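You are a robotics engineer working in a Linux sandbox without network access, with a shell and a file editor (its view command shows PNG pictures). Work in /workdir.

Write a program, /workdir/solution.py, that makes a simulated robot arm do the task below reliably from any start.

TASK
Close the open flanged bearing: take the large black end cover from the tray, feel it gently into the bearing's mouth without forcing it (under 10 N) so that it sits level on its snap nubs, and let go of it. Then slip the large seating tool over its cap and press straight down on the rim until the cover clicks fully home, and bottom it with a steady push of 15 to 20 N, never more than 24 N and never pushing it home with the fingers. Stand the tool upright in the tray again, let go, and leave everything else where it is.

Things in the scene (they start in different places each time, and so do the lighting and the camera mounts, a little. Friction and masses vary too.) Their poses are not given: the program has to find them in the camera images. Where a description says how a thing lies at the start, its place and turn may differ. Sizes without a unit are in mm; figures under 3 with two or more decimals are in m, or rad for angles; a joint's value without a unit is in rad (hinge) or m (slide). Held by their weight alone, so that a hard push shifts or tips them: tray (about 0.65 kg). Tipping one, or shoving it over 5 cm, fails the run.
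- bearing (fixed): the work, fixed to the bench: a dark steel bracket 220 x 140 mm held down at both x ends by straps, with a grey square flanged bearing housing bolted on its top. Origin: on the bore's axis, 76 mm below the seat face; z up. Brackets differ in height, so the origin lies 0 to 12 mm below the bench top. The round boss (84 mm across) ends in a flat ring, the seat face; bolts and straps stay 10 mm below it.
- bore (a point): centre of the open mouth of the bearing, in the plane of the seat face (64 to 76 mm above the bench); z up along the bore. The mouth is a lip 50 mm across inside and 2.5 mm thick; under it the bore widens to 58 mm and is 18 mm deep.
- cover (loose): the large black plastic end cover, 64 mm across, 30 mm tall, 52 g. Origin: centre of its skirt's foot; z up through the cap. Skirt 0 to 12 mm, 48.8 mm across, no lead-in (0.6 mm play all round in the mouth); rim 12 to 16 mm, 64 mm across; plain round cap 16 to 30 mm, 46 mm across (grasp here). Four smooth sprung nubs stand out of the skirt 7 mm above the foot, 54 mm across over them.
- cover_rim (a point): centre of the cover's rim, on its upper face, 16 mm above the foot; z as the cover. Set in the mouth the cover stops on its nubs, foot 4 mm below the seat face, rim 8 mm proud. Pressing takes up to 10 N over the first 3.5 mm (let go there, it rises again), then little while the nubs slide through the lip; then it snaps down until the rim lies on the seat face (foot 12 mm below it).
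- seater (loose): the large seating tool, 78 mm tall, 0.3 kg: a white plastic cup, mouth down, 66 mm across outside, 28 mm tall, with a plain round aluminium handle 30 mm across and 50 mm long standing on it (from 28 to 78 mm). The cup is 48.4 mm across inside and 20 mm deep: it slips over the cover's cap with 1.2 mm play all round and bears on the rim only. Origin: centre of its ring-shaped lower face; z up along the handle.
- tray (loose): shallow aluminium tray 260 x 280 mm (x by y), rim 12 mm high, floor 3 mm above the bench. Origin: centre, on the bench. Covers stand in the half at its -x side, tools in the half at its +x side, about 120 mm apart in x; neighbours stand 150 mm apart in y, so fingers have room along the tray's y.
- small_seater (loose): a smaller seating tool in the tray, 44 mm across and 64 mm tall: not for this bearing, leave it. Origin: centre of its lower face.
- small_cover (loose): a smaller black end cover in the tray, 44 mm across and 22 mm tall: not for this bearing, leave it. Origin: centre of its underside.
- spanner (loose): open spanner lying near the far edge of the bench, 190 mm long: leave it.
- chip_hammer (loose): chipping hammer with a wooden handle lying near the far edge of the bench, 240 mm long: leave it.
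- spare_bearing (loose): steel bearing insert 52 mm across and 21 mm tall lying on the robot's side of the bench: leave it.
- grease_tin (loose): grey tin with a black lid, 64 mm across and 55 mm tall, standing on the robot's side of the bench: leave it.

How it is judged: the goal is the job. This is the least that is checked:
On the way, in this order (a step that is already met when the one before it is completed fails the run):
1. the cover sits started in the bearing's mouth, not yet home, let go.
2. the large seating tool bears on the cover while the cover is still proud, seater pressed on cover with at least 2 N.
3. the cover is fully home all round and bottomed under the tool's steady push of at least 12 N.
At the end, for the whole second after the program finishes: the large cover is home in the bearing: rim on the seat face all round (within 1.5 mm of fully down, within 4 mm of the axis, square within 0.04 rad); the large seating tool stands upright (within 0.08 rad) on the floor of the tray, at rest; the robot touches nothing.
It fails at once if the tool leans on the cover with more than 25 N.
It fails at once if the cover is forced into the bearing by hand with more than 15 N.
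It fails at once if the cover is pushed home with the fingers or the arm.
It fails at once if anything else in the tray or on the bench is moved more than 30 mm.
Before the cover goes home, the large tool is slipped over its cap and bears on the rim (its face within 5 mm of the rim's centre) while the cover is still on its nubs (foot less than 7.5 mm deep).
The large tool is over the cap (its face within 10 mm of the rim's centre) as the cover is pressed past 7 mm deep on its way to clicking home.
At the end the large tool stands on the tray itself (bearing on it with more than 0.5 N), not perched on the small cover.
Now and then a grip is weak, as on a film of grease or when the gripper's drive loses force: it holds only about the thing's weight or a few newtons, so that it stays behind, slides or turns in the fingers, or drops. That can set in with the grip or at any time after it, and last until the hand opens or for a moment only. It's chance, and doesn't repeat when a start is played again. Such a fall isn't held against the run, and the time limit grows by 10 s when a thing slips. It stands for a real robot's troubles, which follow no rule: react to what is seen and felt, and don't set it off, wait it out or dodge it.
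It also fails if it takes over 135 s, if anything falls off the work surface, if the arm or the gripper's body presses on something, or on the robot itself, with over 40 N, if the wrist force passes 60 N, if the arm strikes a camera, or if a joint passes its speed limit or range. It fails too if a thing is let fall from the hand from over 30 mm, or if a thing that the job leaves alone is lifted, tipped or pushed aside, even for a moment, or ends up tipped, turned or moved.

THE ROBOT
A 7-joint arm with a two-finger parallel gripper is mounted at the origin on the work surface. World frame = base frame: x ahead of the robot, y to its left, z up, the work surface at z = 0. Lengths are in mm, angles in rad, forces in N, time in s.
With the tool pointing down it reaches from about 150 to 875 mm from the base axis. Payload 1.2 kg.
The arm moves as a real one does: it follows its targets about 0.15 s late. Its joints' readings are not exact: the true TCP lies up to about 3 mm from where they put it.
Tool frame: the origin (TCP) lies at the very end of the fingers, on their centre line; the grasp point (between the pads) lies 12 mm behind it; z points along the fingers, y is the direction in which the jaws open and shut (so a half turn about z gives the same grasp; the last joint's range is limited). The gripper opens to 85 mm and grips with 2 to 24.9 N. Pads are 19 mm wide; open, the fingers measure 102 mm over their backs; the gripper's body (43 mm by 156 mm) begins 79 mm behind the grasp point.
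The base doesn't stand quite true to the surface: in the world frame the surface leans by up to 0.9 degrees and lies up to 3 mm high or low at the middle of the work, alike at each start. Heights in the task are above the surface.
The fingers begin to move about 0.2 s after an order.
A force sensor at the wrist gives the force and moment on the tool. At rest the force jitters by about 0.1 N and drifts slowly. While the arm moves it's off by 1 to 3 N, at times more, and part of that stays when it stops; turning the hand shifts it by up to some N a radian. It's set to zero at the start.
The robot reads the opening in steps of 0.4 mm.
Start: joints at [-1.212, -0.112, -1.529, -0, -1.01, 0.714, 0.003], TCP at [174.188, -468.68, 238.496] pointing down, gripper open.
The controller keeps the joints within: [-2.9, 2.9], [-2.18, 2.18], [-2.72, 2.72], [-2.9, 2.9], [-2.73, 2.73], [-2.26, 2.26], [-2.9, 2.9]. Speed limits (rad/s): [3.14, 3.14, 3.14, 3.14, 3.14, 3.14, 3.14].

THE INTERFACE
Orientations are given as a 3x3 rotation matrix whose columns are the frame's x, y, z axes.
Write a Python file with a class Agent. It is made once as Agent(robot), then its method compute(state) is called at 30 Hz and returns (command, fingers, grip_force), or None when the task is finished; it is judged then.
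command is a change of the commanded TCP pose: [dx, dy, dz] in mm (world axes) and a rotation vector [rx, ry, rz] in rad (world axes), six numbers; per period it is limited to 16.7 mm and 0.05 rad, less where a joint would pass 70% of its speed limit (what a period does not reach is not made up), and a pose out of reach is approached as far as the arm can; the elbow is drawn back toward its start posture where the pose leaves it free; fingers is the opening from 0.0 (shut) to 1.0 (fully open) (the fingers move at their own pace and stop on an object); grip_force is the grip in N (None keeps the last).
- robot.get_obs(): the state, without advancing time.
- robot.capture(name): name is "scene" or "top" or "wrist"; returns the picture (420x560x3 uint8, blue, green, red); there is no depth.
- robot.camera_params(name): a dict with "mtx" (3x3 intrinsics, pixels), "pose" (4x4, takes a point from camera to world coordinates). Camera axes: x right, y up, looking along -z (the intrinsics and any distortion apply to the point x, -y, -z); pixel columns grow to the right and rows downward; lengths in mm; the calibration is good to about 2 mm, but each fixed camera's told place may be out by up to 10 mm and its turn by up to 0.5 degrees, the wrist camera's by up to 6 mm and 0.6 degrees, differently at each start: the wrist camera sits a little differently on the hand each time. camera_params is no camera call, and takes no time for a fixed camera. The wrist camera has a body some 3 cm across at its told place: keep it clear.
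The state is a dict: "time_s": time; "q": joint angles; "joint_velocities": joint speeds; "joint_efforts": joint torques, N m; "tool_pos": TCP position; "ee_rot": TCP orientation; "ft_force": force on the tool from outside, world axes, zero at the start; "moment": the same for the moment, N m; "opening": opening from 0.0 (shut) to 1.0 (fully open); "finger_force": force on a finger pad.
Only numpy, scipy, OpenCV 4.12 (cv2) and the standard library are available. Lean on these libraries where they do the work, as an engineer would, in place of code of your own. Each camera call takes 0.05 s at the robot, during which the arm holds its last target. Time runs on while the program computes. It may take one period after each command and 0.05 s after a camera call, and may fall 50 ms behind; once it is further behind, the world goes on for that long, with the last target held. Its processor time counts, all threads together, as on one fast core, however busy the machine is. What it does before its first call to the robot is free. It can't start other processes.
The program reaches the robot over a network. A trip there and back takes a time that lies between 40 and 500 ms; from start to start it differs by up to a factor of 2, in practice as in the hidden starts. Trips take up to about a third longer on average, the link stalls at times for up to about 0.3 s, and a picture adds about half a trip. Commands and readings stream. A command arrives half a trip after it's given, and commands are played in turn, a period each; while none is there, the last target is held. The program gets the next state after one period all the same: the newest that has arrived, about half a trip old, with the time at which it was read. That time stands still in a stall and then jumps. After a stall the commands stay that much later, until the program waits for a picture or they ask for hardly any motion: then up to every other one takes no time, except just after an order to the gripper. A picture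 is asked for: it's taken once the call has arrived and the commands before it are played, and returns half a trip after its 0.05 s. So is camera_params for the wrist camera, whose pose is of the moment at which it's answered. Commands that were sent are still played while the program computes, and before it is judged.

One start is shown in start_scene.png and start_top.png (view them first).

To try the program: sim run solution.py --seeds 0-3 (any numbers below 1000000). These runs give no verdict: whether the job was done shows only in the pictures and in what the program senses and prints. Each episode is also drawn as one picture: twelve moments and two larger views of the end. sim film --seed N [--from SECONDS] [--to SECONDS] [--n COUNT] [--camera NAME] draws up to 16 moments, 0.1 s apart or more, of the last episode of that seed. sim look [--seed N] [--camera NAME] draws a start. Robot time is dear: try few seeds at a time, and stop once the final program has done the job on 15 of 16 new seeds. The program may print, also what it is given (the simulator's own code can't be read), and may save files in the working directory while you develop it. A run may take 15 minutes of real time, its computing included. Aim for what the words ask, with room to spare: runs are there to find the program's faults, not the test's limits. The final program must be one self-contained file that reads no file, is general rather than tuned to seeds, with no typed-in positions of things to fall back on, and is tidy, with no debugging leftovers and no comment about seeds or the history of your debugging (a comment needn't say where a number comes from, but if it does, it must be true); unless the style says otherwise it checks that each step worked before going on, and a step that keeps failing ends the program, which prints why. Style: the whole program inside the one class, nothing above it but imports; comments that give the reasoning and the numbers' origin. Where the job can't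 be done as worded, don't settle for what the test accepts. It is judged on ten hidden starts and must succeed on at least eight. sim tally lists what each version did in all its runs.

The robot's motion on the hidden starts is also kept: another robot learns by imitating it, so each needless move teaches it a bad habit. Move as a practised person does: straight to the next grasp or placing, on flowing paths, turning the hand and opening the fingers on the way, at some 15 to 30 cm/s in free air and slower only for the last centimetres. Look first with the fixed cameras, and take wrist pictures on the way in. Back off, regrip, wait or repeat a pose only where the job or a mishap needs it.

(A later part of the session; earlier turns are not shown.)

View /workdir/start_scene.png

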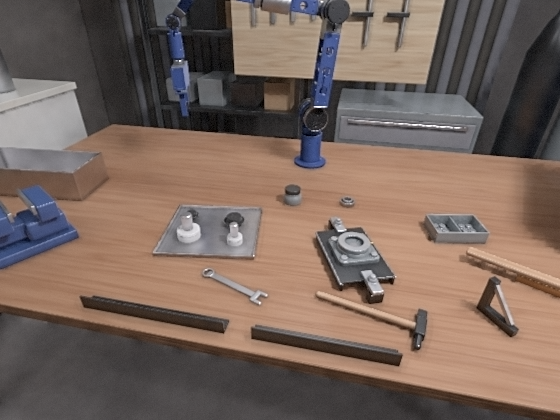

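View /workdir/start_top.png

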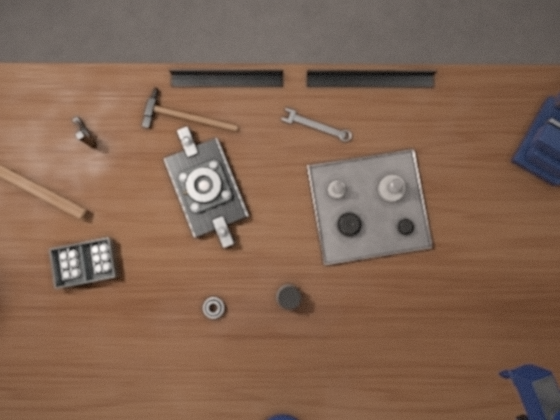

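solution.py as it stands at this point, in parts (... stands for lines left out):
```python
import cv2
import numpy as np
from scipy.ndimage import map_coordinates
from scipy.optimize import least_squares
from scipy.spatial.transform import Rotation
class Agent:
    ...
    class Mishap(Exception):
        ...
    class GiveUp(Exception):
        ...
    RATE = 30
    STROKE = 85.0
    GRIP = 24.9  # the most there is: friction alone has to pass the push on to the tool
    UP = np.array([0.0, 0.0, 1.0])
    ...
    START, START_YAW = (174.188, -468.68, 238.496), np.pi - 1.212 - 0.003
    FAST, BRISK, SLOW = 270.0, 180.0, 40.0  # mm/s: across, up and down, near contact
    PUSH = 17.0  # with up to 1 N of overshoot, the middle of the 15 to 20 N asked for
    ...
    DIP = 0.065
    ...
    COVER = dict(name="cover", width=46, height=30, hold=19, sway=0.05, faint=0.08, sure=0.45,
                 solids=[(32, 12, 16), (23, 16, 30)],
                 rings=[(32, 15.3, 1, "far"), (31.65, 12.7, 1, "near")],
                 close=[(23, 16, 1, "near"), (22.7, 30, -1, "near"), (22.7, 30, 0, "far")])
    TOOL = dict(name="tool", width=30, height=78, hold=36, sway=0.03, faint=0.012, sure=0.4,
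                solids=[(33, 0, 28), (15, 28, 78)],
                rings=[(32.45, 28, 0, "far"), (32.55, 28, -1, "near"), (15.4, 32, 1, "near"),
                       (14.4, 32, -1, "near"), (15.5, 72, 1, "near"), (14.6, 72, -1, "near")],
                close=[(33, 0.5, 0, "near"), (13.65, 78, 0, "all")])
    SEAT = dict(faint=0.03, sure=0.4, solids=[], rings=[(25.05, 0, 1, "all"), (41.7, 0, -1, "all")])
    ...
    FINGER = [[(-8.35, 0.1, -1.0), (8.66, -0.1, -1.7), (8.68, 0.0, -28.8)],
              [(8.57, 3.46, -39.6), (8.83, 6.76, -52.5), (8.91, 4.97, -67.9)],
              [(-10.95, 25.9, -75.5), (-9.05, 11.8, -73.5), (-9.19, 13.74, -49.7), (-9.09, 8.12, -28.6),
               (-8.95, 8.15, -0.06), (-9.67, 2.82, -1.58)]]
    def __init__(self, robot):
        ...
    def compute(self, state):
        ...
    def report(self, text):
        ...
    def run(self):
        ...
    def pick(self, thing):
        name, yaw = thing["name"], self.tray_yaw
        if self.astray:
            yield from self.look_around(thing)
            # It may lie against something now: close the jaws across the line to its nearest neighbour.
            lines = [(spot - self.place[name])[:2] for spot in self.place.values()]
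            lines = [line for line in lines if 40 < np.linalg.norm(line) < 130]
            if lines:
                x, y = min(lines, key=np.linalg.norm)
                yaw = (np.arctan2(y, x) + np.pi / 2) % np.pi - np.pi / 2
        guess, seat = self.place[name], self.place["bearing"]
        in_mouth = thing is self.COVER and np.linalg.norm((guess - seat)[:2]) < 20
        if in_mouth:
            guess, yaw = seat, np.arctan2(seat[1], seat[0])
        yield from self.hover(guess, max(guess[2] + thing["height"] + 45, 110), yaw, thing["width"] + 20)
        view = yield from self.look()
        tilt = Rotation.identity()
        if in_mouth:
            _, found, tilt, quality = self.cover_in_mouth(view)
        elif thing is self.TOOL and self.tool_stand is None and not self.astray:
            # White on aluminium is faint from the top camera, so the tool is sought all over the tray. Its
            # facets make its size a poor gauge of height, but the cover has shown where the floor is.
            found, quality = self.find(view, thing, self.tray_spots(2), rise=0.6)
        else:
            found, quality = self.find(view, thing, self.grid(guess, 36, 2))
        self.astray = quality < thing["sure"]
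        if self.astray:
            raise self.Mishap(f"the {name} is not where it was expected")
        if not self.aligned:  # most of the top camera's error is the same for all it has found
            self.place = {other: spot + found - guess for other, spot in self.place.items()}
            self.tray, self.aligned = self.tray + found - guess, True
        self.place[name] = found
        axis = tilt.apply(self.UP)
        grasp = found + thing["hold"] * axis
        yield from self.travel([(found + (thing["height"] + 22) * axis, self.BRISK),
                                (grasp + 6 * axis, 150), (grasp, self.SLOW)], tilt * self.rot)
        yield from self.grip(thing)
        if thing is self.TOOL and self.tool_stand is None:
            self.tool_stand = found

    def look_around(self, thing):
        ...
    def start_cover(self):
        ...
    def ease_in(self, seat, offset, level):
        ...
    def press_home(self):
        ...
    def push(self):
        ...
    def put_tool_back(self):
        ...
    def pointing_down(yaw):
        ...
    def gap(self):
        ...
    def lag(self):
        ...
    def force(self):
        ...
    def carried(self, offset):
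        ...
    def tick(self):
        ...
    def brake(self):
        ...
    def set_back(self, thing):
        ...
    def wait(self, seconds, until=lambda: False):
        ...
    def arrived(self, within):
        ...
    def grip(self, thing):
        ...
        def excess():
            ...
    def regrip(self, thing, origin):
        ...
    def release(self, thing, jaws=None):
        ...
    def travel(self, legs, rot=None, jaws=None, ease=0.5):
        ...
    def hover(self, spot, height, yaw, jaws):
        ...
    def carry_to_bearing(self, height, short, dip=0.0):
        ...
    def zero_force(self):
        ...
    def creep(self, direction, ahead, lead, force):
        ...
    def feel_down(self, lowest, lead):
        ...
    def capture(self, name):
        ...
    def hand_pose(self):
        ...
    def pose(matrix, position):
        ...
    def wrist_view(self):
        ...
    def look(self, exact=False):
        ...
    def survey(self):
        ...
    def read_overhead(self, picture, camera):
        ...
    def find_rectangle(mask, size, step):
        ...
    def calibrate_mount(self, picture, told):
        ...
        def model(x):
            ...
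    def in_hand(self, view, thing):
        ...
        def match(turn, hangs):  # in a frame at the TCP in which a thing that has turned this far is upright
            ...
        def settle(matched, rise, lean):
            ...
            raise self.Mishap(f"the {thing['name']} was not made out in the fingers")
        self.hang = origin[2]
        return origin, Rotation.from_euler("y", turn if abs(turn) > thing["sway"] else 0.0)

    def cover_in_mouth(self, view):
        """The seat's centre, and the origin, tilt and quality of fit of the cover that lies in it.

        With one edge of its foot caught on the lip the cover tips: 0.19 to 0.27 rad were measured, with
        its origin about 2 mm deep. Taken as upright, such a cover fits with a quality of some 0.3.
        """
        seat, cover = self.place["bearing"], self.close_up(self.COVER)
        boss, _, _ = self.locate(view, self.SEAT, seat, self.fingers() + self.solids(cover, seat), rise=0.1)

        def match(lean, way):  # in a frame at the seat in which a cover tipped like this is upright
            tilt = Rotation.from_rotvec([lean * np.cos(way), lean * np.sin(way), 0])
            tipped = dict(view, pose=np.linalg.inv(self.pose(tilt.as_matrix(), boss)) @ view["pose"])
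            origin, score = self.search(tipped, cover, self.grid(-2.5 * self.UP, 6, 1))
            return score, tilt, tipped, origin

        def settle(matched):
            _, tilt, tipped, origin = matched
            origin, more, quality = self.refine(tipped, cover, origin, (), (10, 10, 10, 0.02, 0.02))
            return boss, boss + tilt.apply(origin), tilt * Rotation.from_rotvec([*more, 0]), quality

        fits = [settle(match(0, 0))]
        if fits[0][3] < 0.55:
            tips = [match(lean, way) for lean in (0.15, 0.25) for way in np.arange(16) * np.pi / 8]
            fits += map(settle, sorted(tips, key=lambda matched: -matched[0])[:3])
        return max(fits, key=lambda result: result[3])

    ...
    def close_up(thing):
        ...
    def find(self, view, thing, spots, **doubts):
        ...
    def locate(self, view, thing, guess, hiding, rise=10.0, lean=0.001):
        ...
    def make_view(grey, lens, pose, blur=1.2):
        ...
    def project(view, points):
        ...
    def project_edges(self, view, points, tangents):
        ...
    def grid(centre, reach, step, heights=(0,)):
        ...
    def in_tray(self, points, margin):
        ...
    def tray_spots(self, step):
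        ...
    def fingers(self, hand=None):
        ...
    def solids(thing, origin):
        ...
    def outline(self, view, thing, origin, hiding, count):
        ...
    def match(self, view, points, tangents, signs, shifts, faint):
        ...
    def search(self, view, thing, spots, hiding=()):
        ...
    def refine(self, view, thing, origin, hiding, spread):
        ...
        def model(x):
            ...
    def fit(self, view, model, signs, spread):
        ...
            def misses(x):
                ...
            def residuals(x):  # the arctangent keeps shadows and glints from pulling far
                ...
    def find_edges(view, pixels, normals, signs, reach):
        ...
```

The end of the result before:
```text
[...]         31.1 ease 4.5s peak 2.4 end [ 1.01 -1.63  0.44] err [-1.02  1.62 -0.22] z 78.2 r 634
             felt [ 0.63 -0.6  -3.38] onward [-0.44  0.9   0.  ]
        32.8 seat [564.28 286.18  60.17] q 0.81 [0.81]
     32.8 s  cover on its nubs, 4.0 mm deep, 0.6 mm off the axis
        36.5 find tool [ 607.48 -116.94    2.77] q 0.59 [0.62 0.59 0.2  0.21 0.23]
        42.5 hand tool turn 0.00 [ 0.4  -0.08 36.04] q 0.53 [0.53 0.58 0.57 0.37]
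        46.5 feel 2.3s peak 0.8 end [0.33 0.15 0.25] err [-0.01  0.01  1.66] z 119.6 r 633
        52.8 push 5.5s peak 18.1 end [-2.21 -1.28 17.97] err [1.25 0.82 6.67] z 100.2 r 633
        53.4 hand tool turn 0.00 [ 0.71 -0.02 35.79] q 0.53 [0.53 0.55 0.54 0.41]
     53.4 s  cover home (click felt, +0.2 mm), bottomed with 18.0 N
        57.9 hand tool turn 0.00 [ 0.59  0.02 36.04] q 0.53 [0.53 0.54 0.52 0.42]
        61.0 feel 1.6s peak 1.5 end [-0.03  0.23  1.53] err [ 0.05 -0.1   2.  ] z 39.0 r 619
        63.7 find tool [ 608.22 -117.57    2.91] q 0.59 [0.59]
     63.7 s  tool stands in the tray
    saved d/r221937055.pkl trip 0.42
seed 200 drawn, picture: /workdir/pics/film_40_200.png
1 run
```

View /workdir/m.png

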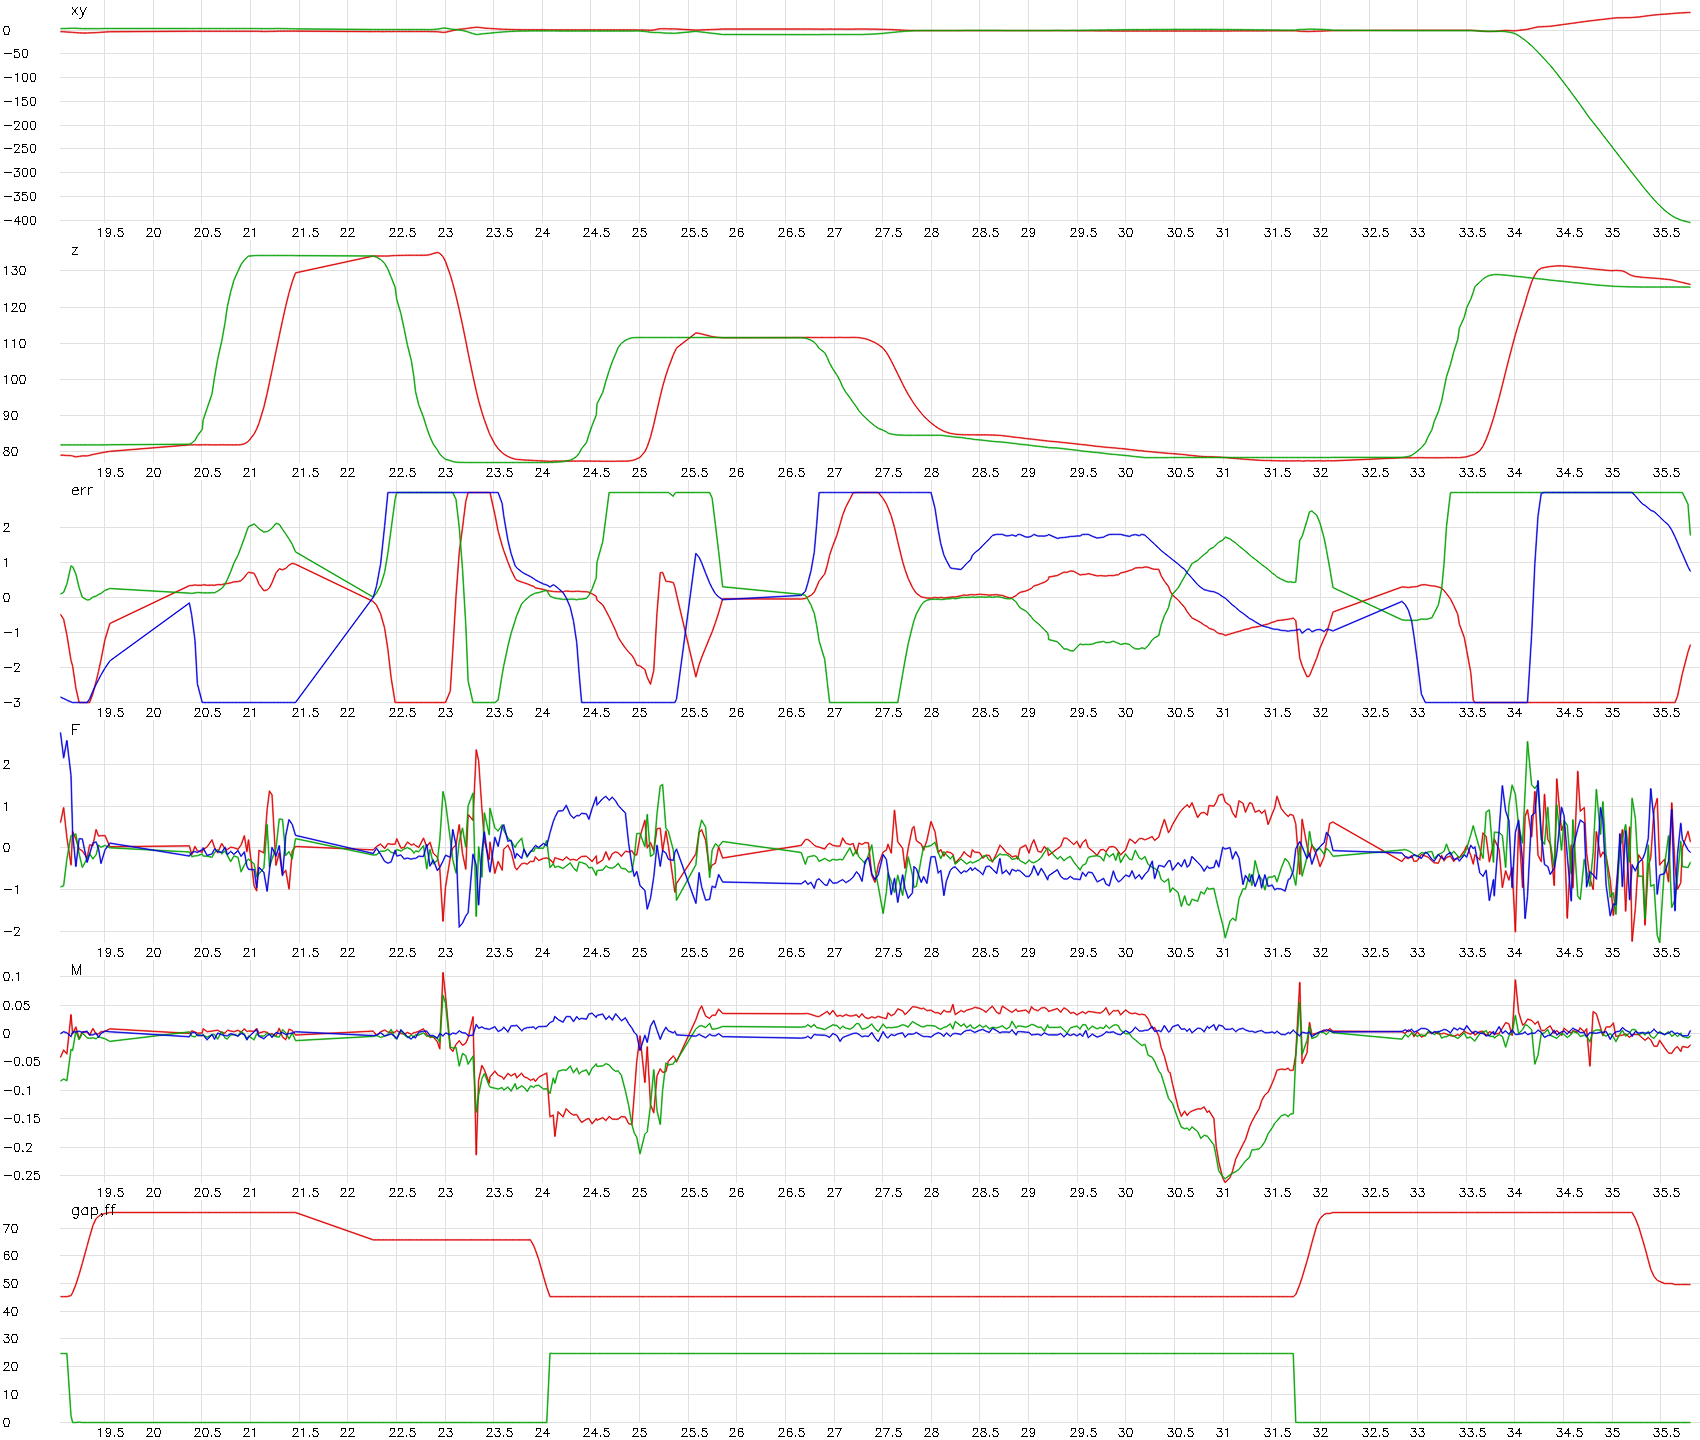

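```bash
cd /workdir && python3 - <<'E'
s=open('solution.py').read()
def R(a,b):
    global s
    assert s.count(a)==1,a
    s=s.replace(a,b)
R("0.19 to 0.27 rad were measured, with\n        its origin about 2 mm deep.","0.19 to 0.28 rad were measured, with\n        its origin 1 to 2 mm deep.")
R("np.linalg.norm((guess - seat)[:2]) < 20\n","np.linalg.norm((guess - seat)[:2]) < 12\n")
open('solution.py','w').write(s)
E
awk 'length>120' solution.py; sed -n '/    def pick/,/    def ease_in/p' solution.py; sim run solution.py --seeds 300-305
```

```text
    def pick(self, thing):
        name, yaw = thing["name"], self.tray_yaw
        if self.astray:
            yield from self.look_around(thing)
            # It may lie against something now: close the jaws across the line to its nearest neighbour.
            lines = [(spot - self.place[name])[:2] for spot in self.place.values()]
            lines = [line for line in lines if 40 < np.linalg.norm(line) < 130]
            if lines:
                x, y = min(lines, key=np.linalg.norm)
                yaw = (np.arctan2(y, x) + np.pi / 2) % np.pi - np.pi / 2
        guess, seat = self.place[name], self.place["bearing"]
        in_mouth = thing is self.COVER and np.linalg.norm((guess - seat)[:2]) < 12
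        if in_mouth:
            guess, yaw = seat, np.arctan2(seat[1], seat[0])
        yield from self.hover(guess, max(guess[2] + thing["height"] + 45, 110), yaw, thing["width"] + 20)
        view = yield from self.look()
        tilt = Rotation.identity()
        if in_mouth:
            _, found, tilt, quality = self.cover_in_mouth(view)
        elif thing is self.TOOL and self.tool_stand is None and not self.astray:
            # White on aluminium is faint from the top camera, so the tool is sought all over the tray. Its
            # facets make its size a poor gauge of height, but the cover has shown where the floor is.
            found, quality = self.find(view, thing, self.tray_spots(2), rise=0.6)
        else:
            found, quality = self.find(view, thing, self.grid(guess, 36, 2))
        self.astray = quality < thing["sure"]
        if self.astray:
            raise self.Mishap(f"the {name} is not where it was expected")
        if not self.aligned:  # most of the top camera's error is the same for all it has found
            self.place = {other: spot + found - guess for other, spot in self.place.items()}
            self.tray, self.aligned = self.tray + found - guess, True
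        self.place[name] = found
        axis = tilt.apply(self.UP)
        grasp = found + thing["hold"] * axis
        yield from self.travel([(found + (thing["height"] + 22) * axis, self.BRISK),
                                (grasp + 6 * axis, 150), (grasp, self.SLOW)], tilt * self.rot)
        yield from self.grip(thing)
        if thing is self.TOOL and self.tool_stand is None:
            self.tool_stand = found

    def look_around(self, thing):
        """Finds a thing that has got away, from high enough to clear the tool standing on the bearing."""
        name, seat = thing["name"], self.place["bearing"]
        yield from self.hover(self.place[name], 220, self.tray_yaw, self.STROKE)
        view = yield from self.look()
        levels = [self.grid(np.r_[self.place[name][:2], self.tray[2]], 170, 2)]
        if np.linalg.norm((self.place[name] - seat)[:2]) < 200:  # on the bracket, the seat or the cover
            levels += [self.grid(seat + height * self.UP, 64, 2) for height in range(-48, 29, 12)]
        self.place[name], quality = max((self.find(view, thing, spots) for spots in levels),
                                        key=lambda result: result[1])
        if quality < thing["sure"]:
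            raise self.GiveUp(f"the {name} is nowhere to be seen standing upright")

    def start_cover(self):
        # Carried with its foot 12 mm above the tools' handles; the seat face is lower than they are.
        yield from self.carry_to_bearing(self.tray[2] + 78 + 12 + self.COVER["hold"], 12, self.DIP)
        view = yield from self.look(exact=True)
        offset, turn = self.in_hand(view, self.COVER)
        hiding = self.fingers() + self.solids(self.COVER, self.carried(offset))
        spots = self.grid(self.place["bearing"], 18, 1.5, range(-12, 13, 4))
        seat, _, quality = self.locate(view, self.SEAT, self.search(view, self.SEAT, spots, hiding)[0], hiding)
        if quality < self.SEAT["sure"]:
            raise self.Mishap("the bearing's mouth was not made out")
        self.place["bearing"] = seat
        yield from self.ease_in(seat, offset, self.bearing_rot * turn.inv())
        yield from self.release(self.COVER, 76)  # wide enough to show the rim on both sides

        # Cover and seat in one picture tell how it sits, whatever the arm's readings are worth.
        boss, cover, tilt, quality = self.cover_in_mouth((yield from self.look()))
        self.place["cover"], self.astray = cover, quality < self.COVER["sure"]
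        off_axis, depth = np.linalg.norm((cover - boss)[:2]), boss[2] - cover[2]
        # A depth of 4 mm can look like 2; perched on the lip it is 0.
        if self.astray or tilt.magnitude() > 0.07 or off_axis > 2 or depth < 1.4:
            raise self.Mishap(f"the cover does not sit level on its nubs ({tilt.magnitude():.2f} rad, "
                              f"{off_axis:.1f} mm off the axis, {depth:.1f} mm deep)")
        if depth > 8:
            raise self.GiveUp("the cover has gone home without the tool")
        # The two sightings of the seat differ by about 1 mm, so their mean is the better aim.
        self.place["bearing"] = (seat + boss) / 2
        self.place["cover"] = self.place["bearing"] - 4 * self.UP
        self.report(f"cover on its nubs, {depth:.1f} mm deep, {off_axis:.1f} mm off the axis")

    def ease_in(self, seat, offset, level):
seed 300: ran (46.24 s, 1.05 s of it while the program computed)
  peaks (forces smoothed over 0.04 s; joint_speed as a share of its limit): {'wrist_N': 16.3, 'joint_speed': 0.21}
  printed:
     16.8 s  cover on its nubs, 3.6 mm deep, 0.3 mm off the axis
     35.8 s  cover home (click felt, +0.6 mm), bottomed with 18.3 N
     44.8 s  tool stands in the tray
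seed 301: ran (58.59 s, 0.95 s of it while the program computed)
  peaks (forces smoothed over 0.04 s; joint_speed as a share of its limit): {'wrist_N': 14.58, 'joint_speed': 0.26}
  printed:
     11.6 s  mishap: the grip on the cover was weak, so it was set back
     21.9 s  cover on its nubs, 4.0 mm deep, 0.6 mm off the axis
     44.1 s  cover home (click felt, +0.8 mm), bottomed with 17.1 N
     44.1 s  the grip gave way under the push: gripping anew
     57.1 s  tool stands in the tray
seed 302: ran (44.84 s, 1.07 s of it while the program computed)
  peaks (forces smoothed over 0.04 s; joint_speed as a share of its limit): {'wrist_N': 15.51, 'joint_speed': 0.24}
  printed:
     17.6 s  cover on its nubs, 3.2 mm deep, 0.4 mm off the axis
     35.1 s  cover home (click felt, -0.2 mm), bottomed with 18.5 N
     43.4 s  tool stands in the tray
seed 303: ran (53.33 s, 1.1 s of it while the program computed)
  peaks (forces smoothed over 0.04 s; joint_speed as a share of its limit): {'wrist_N': 16.64, 'joint_speed': 0.23}
  printed:
     20.1 s  cover on its nubs, 4.5 mm deep, 0.1 mm off the axis
     41.5 s  cover home (click felt, -0.1 mm), bottomed with 19.0 N
     51.9 s  tool stands in the tray
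seed 304: ran (49.13 s, 0.85 s of it while the program computed)
  peaks (forces smoothed over 0.04 s; joint_speed as a share of its limit): {'wrist_N': 16.36, 'joint_speed': 0.2}
  printed:
     17.9 s  cover on its nubs, 2.1 mm deep, 0.6 mm off the axis
     38.1 s  cover home (click felt, +0.5 mm), bottomed with 18.2 N
     47.7 s  tool stands in the tray
seed 305: ran (46.19 s, 1.27 s of it while the program computed)
  peaks (forces smoothed over 0.04 s; joint_speed as a share of its limit): {'wrist_N': 16.31, 'joint_speed': 0.2}
  printed:
     10.5 s  mishap: the grip on the cover was weak, so it was set back
     18.6 s  cover on its nubs, 5.8 mm deep, 0.4 mm off the axis
     36.5 s  cover home (click felt, -0.6 mm), bottomed with 18.6 N
     44.8 s  tool stands in the tray
seed 300 drawn, picture: /workdir/pics/film_46_300.png
seed 301 drawn, picture: /workdir/pics/film_46_301.png
seed 302 drawn, picture: /workdir/pics/film_46_302.png
seed 303 drawn, picture: /workdir/pics/film_46_303.png
seed 304 drawn, picture: /workdir/pics/film_46_304.png
seed 305 drawn, picture: /workdir/pics/film_46_305.png
6 run
```

```bash
cd /workdir && sim run solution.py --seeds 306-310
```

View /workdir/pics/film_46_301.png

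```text
seed 306: ran (46.88 s, 0.97 s of it while the program computed)
  peaks (forces smoothed over 0.04 s; joint_speed as a share of its limit): {'wrist_N': 16.57, 'joint_speed': 0.25}
  printed:
     17.7 s  cover on its nubs, 4.9 mm deep, 0.6 mm off the axis
     36.8 s  cover home (click felt, -0.8 mm), bottomed with 18.6 N
     45.4 s  tool stands in the tray
seed 307: ran (53.58 s, 0.88 s of it while the program computed)
  peaks (forces smoothed over 0.04 s; joint_speed as a share of its limit): {'wrist_N': 15.1, 'joint_speed': 0.2}
  printed:
     17.8 s  cover on its nubs, 4.3 mm deep, 0.6 mm off the axis
     40.1 s  cover home (click felt, +0.3 mm), bottomed with 17.6 N
     40.1 s  the grip gave way under the push: gripping anew
     52.1 s  tool stands in the tray
seed 308: ran (54.58 s, 0.97 s of it while the program computed)
  peaks (forces smoothed over 0.04 s; joint_speed as a share of its limit): {'wrist_N': 15.61, 'joint_speed': 0.21}
  printed:
     20.5 s  cover on its nubs, 3.6 mm deep, 0.4 mm off the axis
     42.4 s  cover home (click felt, +0.4 mm), bottomed with 18.4 N
     53.1 s  tool stands in the tray
seed 309: ran (47.64 s, 1.07 s of it while the program computed)
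  peaks (forces smoothed over 0.04 s; joint_speed as a share of its limit): {'wrist_N': 13.19, 'joint_speed': 0.17}
  printed:
     16.7 s  cover on its nubs, 3.3 mm deep, 0.8 mm off the axis
     36.5 s  cover home (click felt, -0.0 mm), bottomed with 16.6 N
     46.2 s  tool stands in the tray
seed 310: ran (46.71 s, 0.78 s of it while the program computed)
  peaks (forces smoothed over 0.04 s; joint_speed as a share of its limit): {'wrist_N': 14.86, 'joint_speed': 0.16}
  printed:
     17.2 s  cover on its nubs, 3.0 mm deep, 0.7 mm off the axis
     36.2 s  cover home (click felt, +0.1 mm), bottomed with 17.0 N
     45.3 s  tool stands in the tray
seed 306 drawn, picture: /workdir/pics/film_51_306.png
seed 307 drawn, picture: /workdir/pics/film_51_307.png
seed 308 drawn, picture: /workdir/pics/film_51_308.png
seed 309 drawn, picture: /workdir/pics/film_51_309.png
seed 310 drawn, picture: /workdir/pics/film_51_310.png
5 run
```

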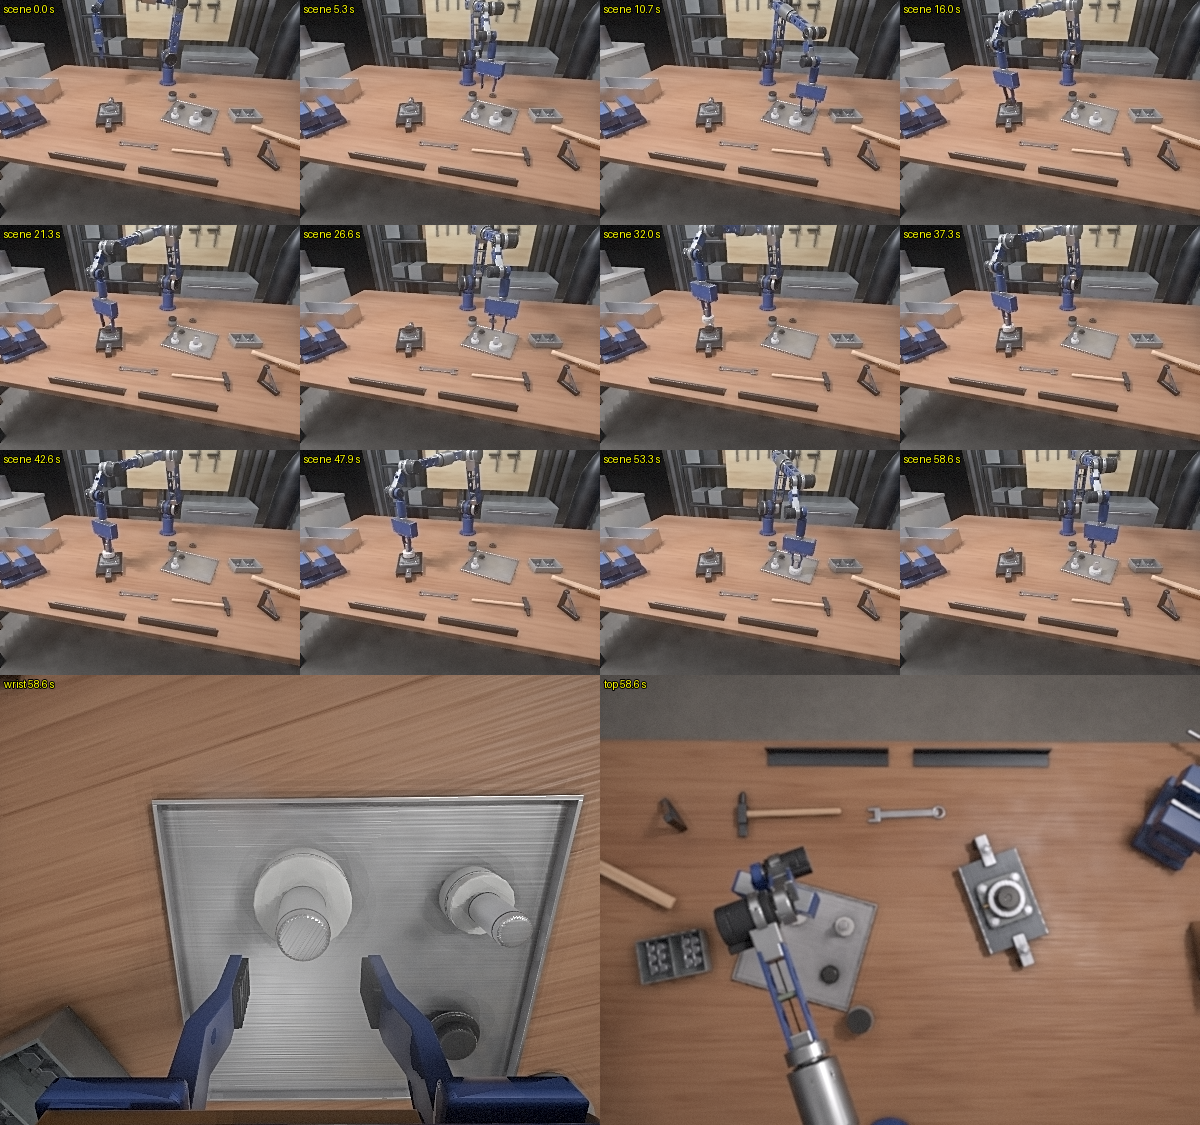

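```bash
cd /workdir && sim run solution.py --seeds 311-315; sim tally
```

```text
seed 311: ran (44.53 s, 1.08 s of it while the program computed)
  peaks (forces smoothed over 0.04 s; joint_speed as a share of its limit): {'wrist_N': 13.9, 'joint_speed': 0.19}
  printed:
     16.5 s  cover on its nubs, 3.6 mm deep, 0.7 mm off the axis
     34.6 s  cover home (click felt, +0.7 mm), bottomed with 16.6 N
     43.1 s  tool stands in the tray
seed 312: ran (46.68 s, 1.14 s of it while the program computed)
  peaks (forces smoothed over 0.04 s; joint_speed as a share of its limit): {'wrist_N': 13.87, 'joint_speed': 0.18}
  printed:
     16.7 s  cover on its nubs, 3.8 mm deep, 0.6 mm off the axis
     36.0 s  cover home (click felt, -0.6 mm), bottomed with 16.6 N
     45.3 s  tool stands in the tray
seed 313: ran (47.41 s, 0.99 s of it while the program computed)
  peaks (forces smoothed over 0.04 s; joint_speed as a share of its limit): {'wrist_N': 15.9, 'joint_speed': 0.19}
  printed:
     18.1 s  cover on its nubs, 3.0 mm deep, 0.6 mm off the axis
     36.9 s  cover home (click felt, +1.6 mm), bottomed with 18.4 N
     45.9 s  tool stands in the tray
seed 314: ran (47.59 s, 1.3 s of it while the program computed)
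  peaks (forces smoothed over 0.04 s; joint_speed as a share of its limit): {'wrist_N': 16.48, 'joint_speed': 0.22}
  printed:
     17.1 s  cover on its nubs, 4.7 mm deep, 0.3 mm off the axis
     36.9 s  cover home (click felt, -0.2 mm), bottomed with 18.6 N
     46.1 s  tool stands in the tray
seed 315: ran (46.42 s, 1.03 s of it while the program computed)
  peaks (forces smoothed over 0.04 s; joint_speed as a share of its limit): {'wrist_N': 15.57, 'joint_speed': 0.16}
  printed:
     17.4 s  cover on its nubs, 4.3 mm deep, 0.6 mm off the axis
     36.0 s  cover home (click felt, +0.4 mm), bottomed with 18.6 N
     45.0 s  tool stands in the tray
seed 311 drawn, picture: /workdir/pics/film_56_311.png
seed 312 drawn, picture: /workdir/pics/film_56_312.png
seed 313 drawn, picture: /workdir/pics/film_56_313.png
seed 314 drawn, picture: /workdir/pics/film_56_314.png
seed 315 drawn, picture: /workdir/pics/film_56_315.png
5 run
versions 1-10: 21 runs
version 11, dev.py: 1 runs, on seeds 40; peak wrist force 15 N, highest fall 3 mm, largest shift of a thing to be left alone 0 mm
version 12, dev.py: 1 runs, on seeds 41; peak wrist force 16 N, highest fall 3 mm, largest shift of a thing to be left alone 0 mm
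version 13, solution.py: 4 runs, on seeds 100-103; peak wrist force 17 N, highest fall 1 mm, largest shift of a thing to be left alone 0 mm
version 14, dev.py: 1 runs, on seeds 100; peak wrist force 16 N, highest fall 1 mm, largest shift of a thing to be left alone 0 mm
version 15, dev.py: 1 runs, on seeds 100; peak wrist force 16 N, highest fall 0 mm, largest shift of a thing to be left alone 0 mm
version 16, dev.py: 1 runs, on seeds 100; peak wrist force 16 N, highest fall 1 mm, largest shift of a thing to be left alone 0 mm
version 17, solution.py: 6 runs, on seeds 200-205; peak wrist force 17 N, highest fall 1 mm, largest shift of a thing to be left alone 0 mm
version 18, dev.py: 1 runs, on seeds 200; peak wrist force 6 N, highest fall 0 mm, largest shift of a thing to be left alone 0 mm
version 19, dev.py: 1 runs, on seeds 200; peak wrist force 16 N, highest fall 2 mm, largest shift of a thing to be left alone 0 mm
version 20, dev.py: 1 runs, on seeds 200; peak wrist force 10 N, highest fall 0 mm, largest shift of a thing to be left alone 0 mm
version 21, dev.py: 1 runs, on seeds 200; peak wrist force 15 N, highest fall 1 mm, largest shift of a thing to be left alone 0 mm
version 22, solution.py as it stands: 16 runs, on seeds 300-315; peak wrist force 17 N, highest fall 3 mm, largest shift of a thing to be left alone 0 mm
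```

```bash
cd /workdir && python3 - <<'E'
import cv2,glob,numpy as np,ast
I=[]
for s in range(300,316):
    im=cv2.imread(glob.glob(f'pics/film_*_{s}.png')[0])[675:]
    im=cv2.resize(im,(660,248),interpolation=cv2.INTER_AREA); cv2.putText(im,str(s),(290,20),0,.6,(0,255,255),2); I.append(im)
I+=[I[0]*0]*2
cv2.imwrite('m.png',np.vstack([np.hstack(I[k:k+3]) for k in range(0,18,3)]))
print([type(n).__name__ for n in ast.parse(open('solution.py').read()).body])
E
grep -niE "seed|debug|open\(|pickle|imwrite" solution.py; wc -l solution.py
```

View /workdir/m.png

```text
['Import', 'Import', 'ImportFrom', 'ImportFrom', 'ImportFrom', 'ClassDef']
794 solution.py
```

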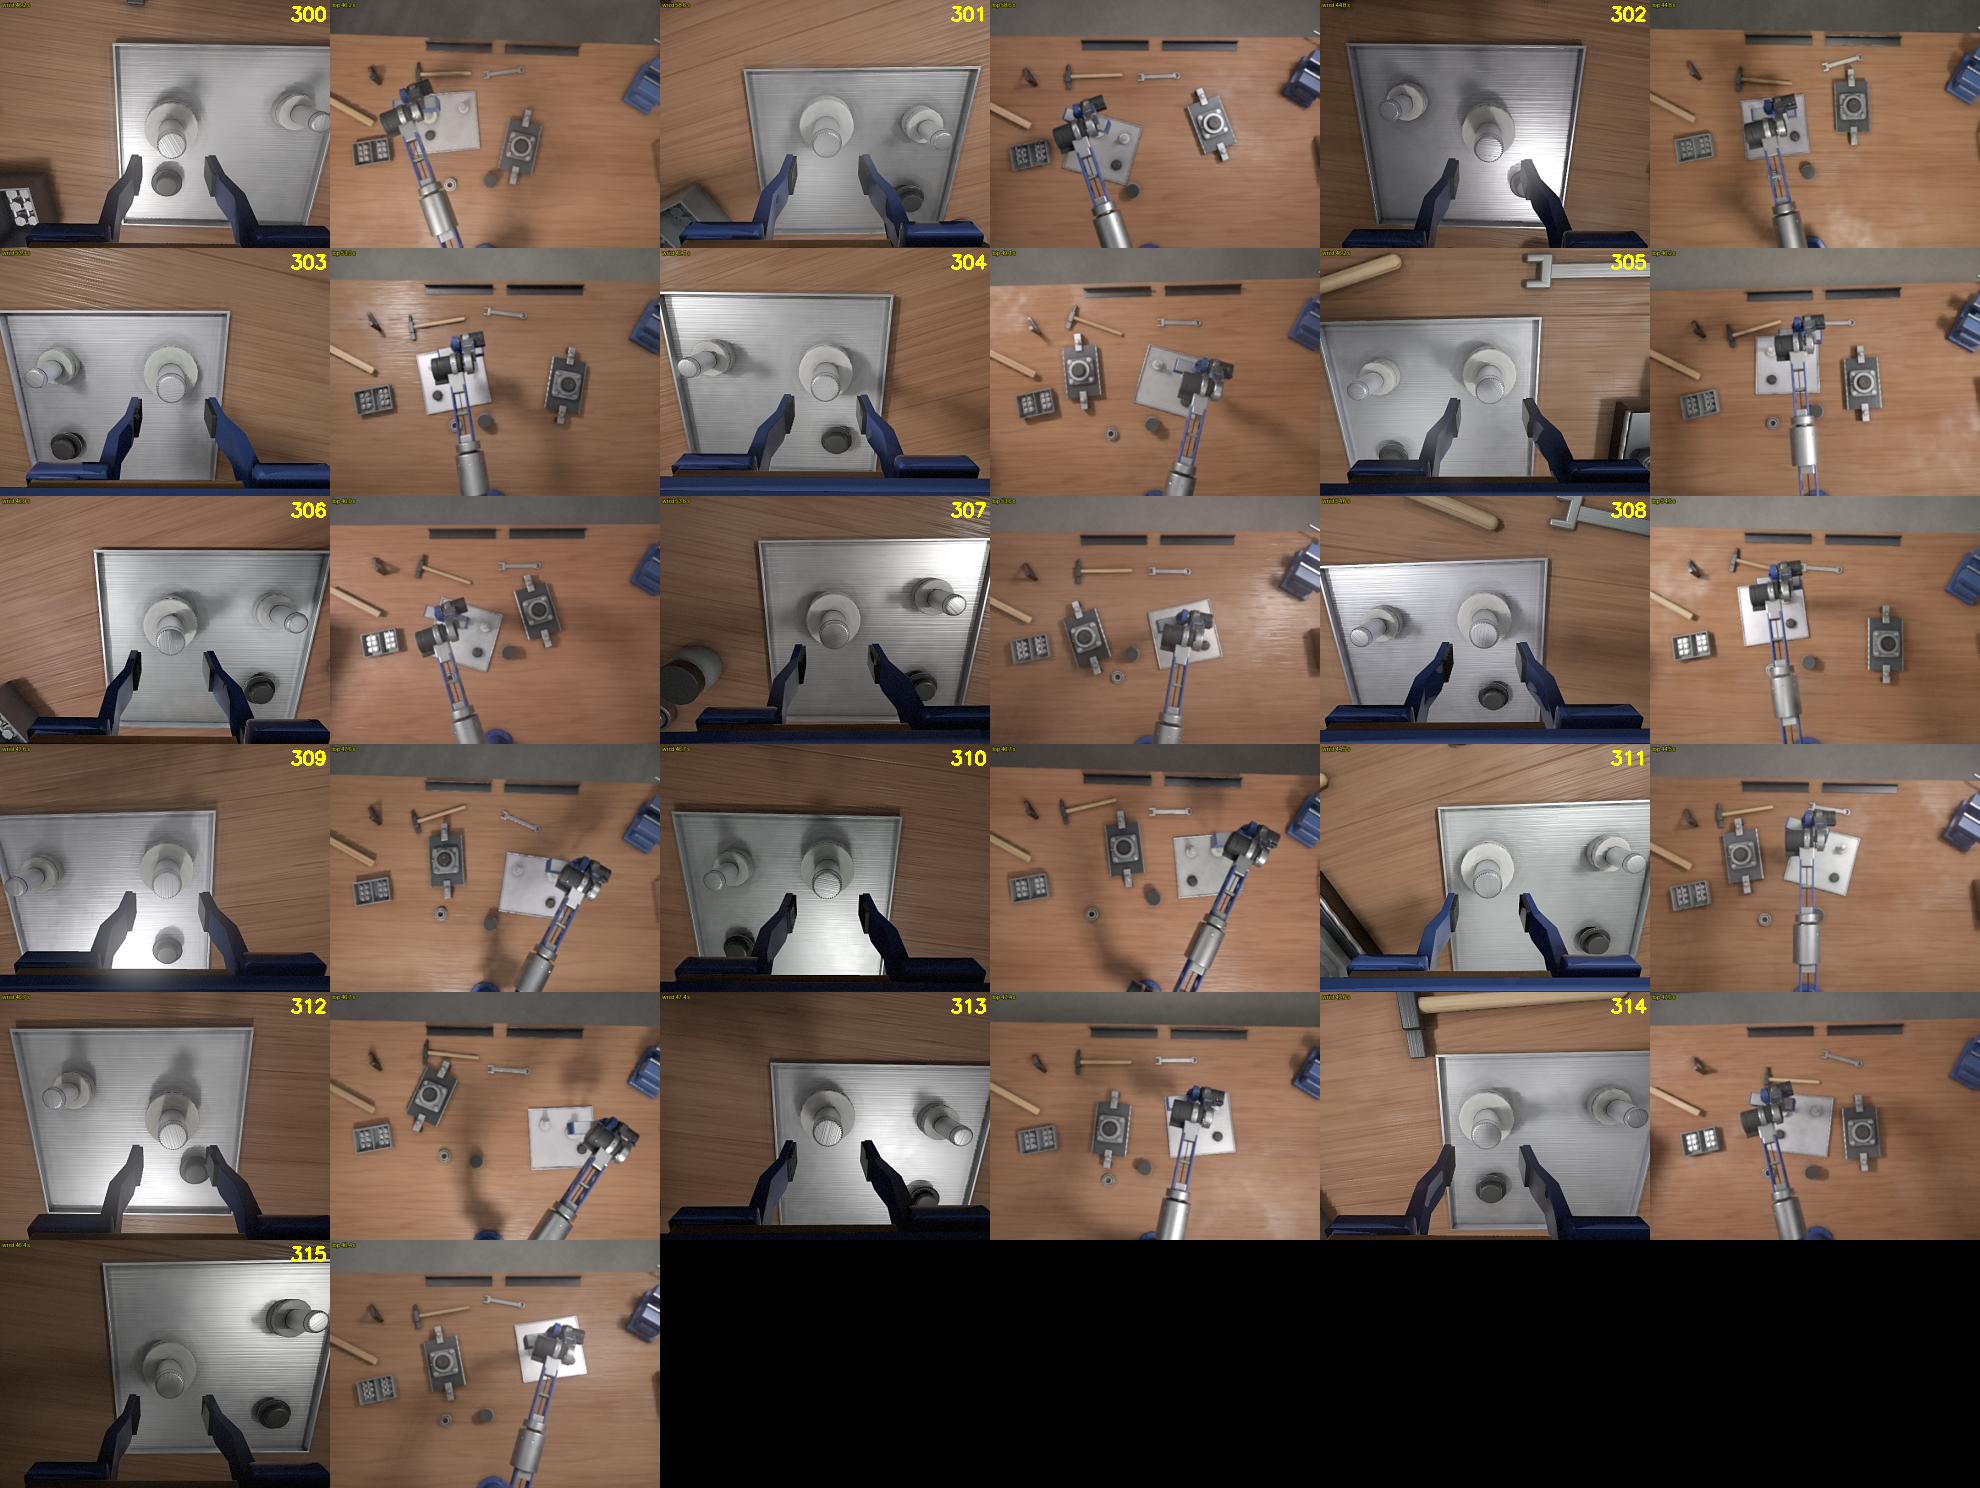

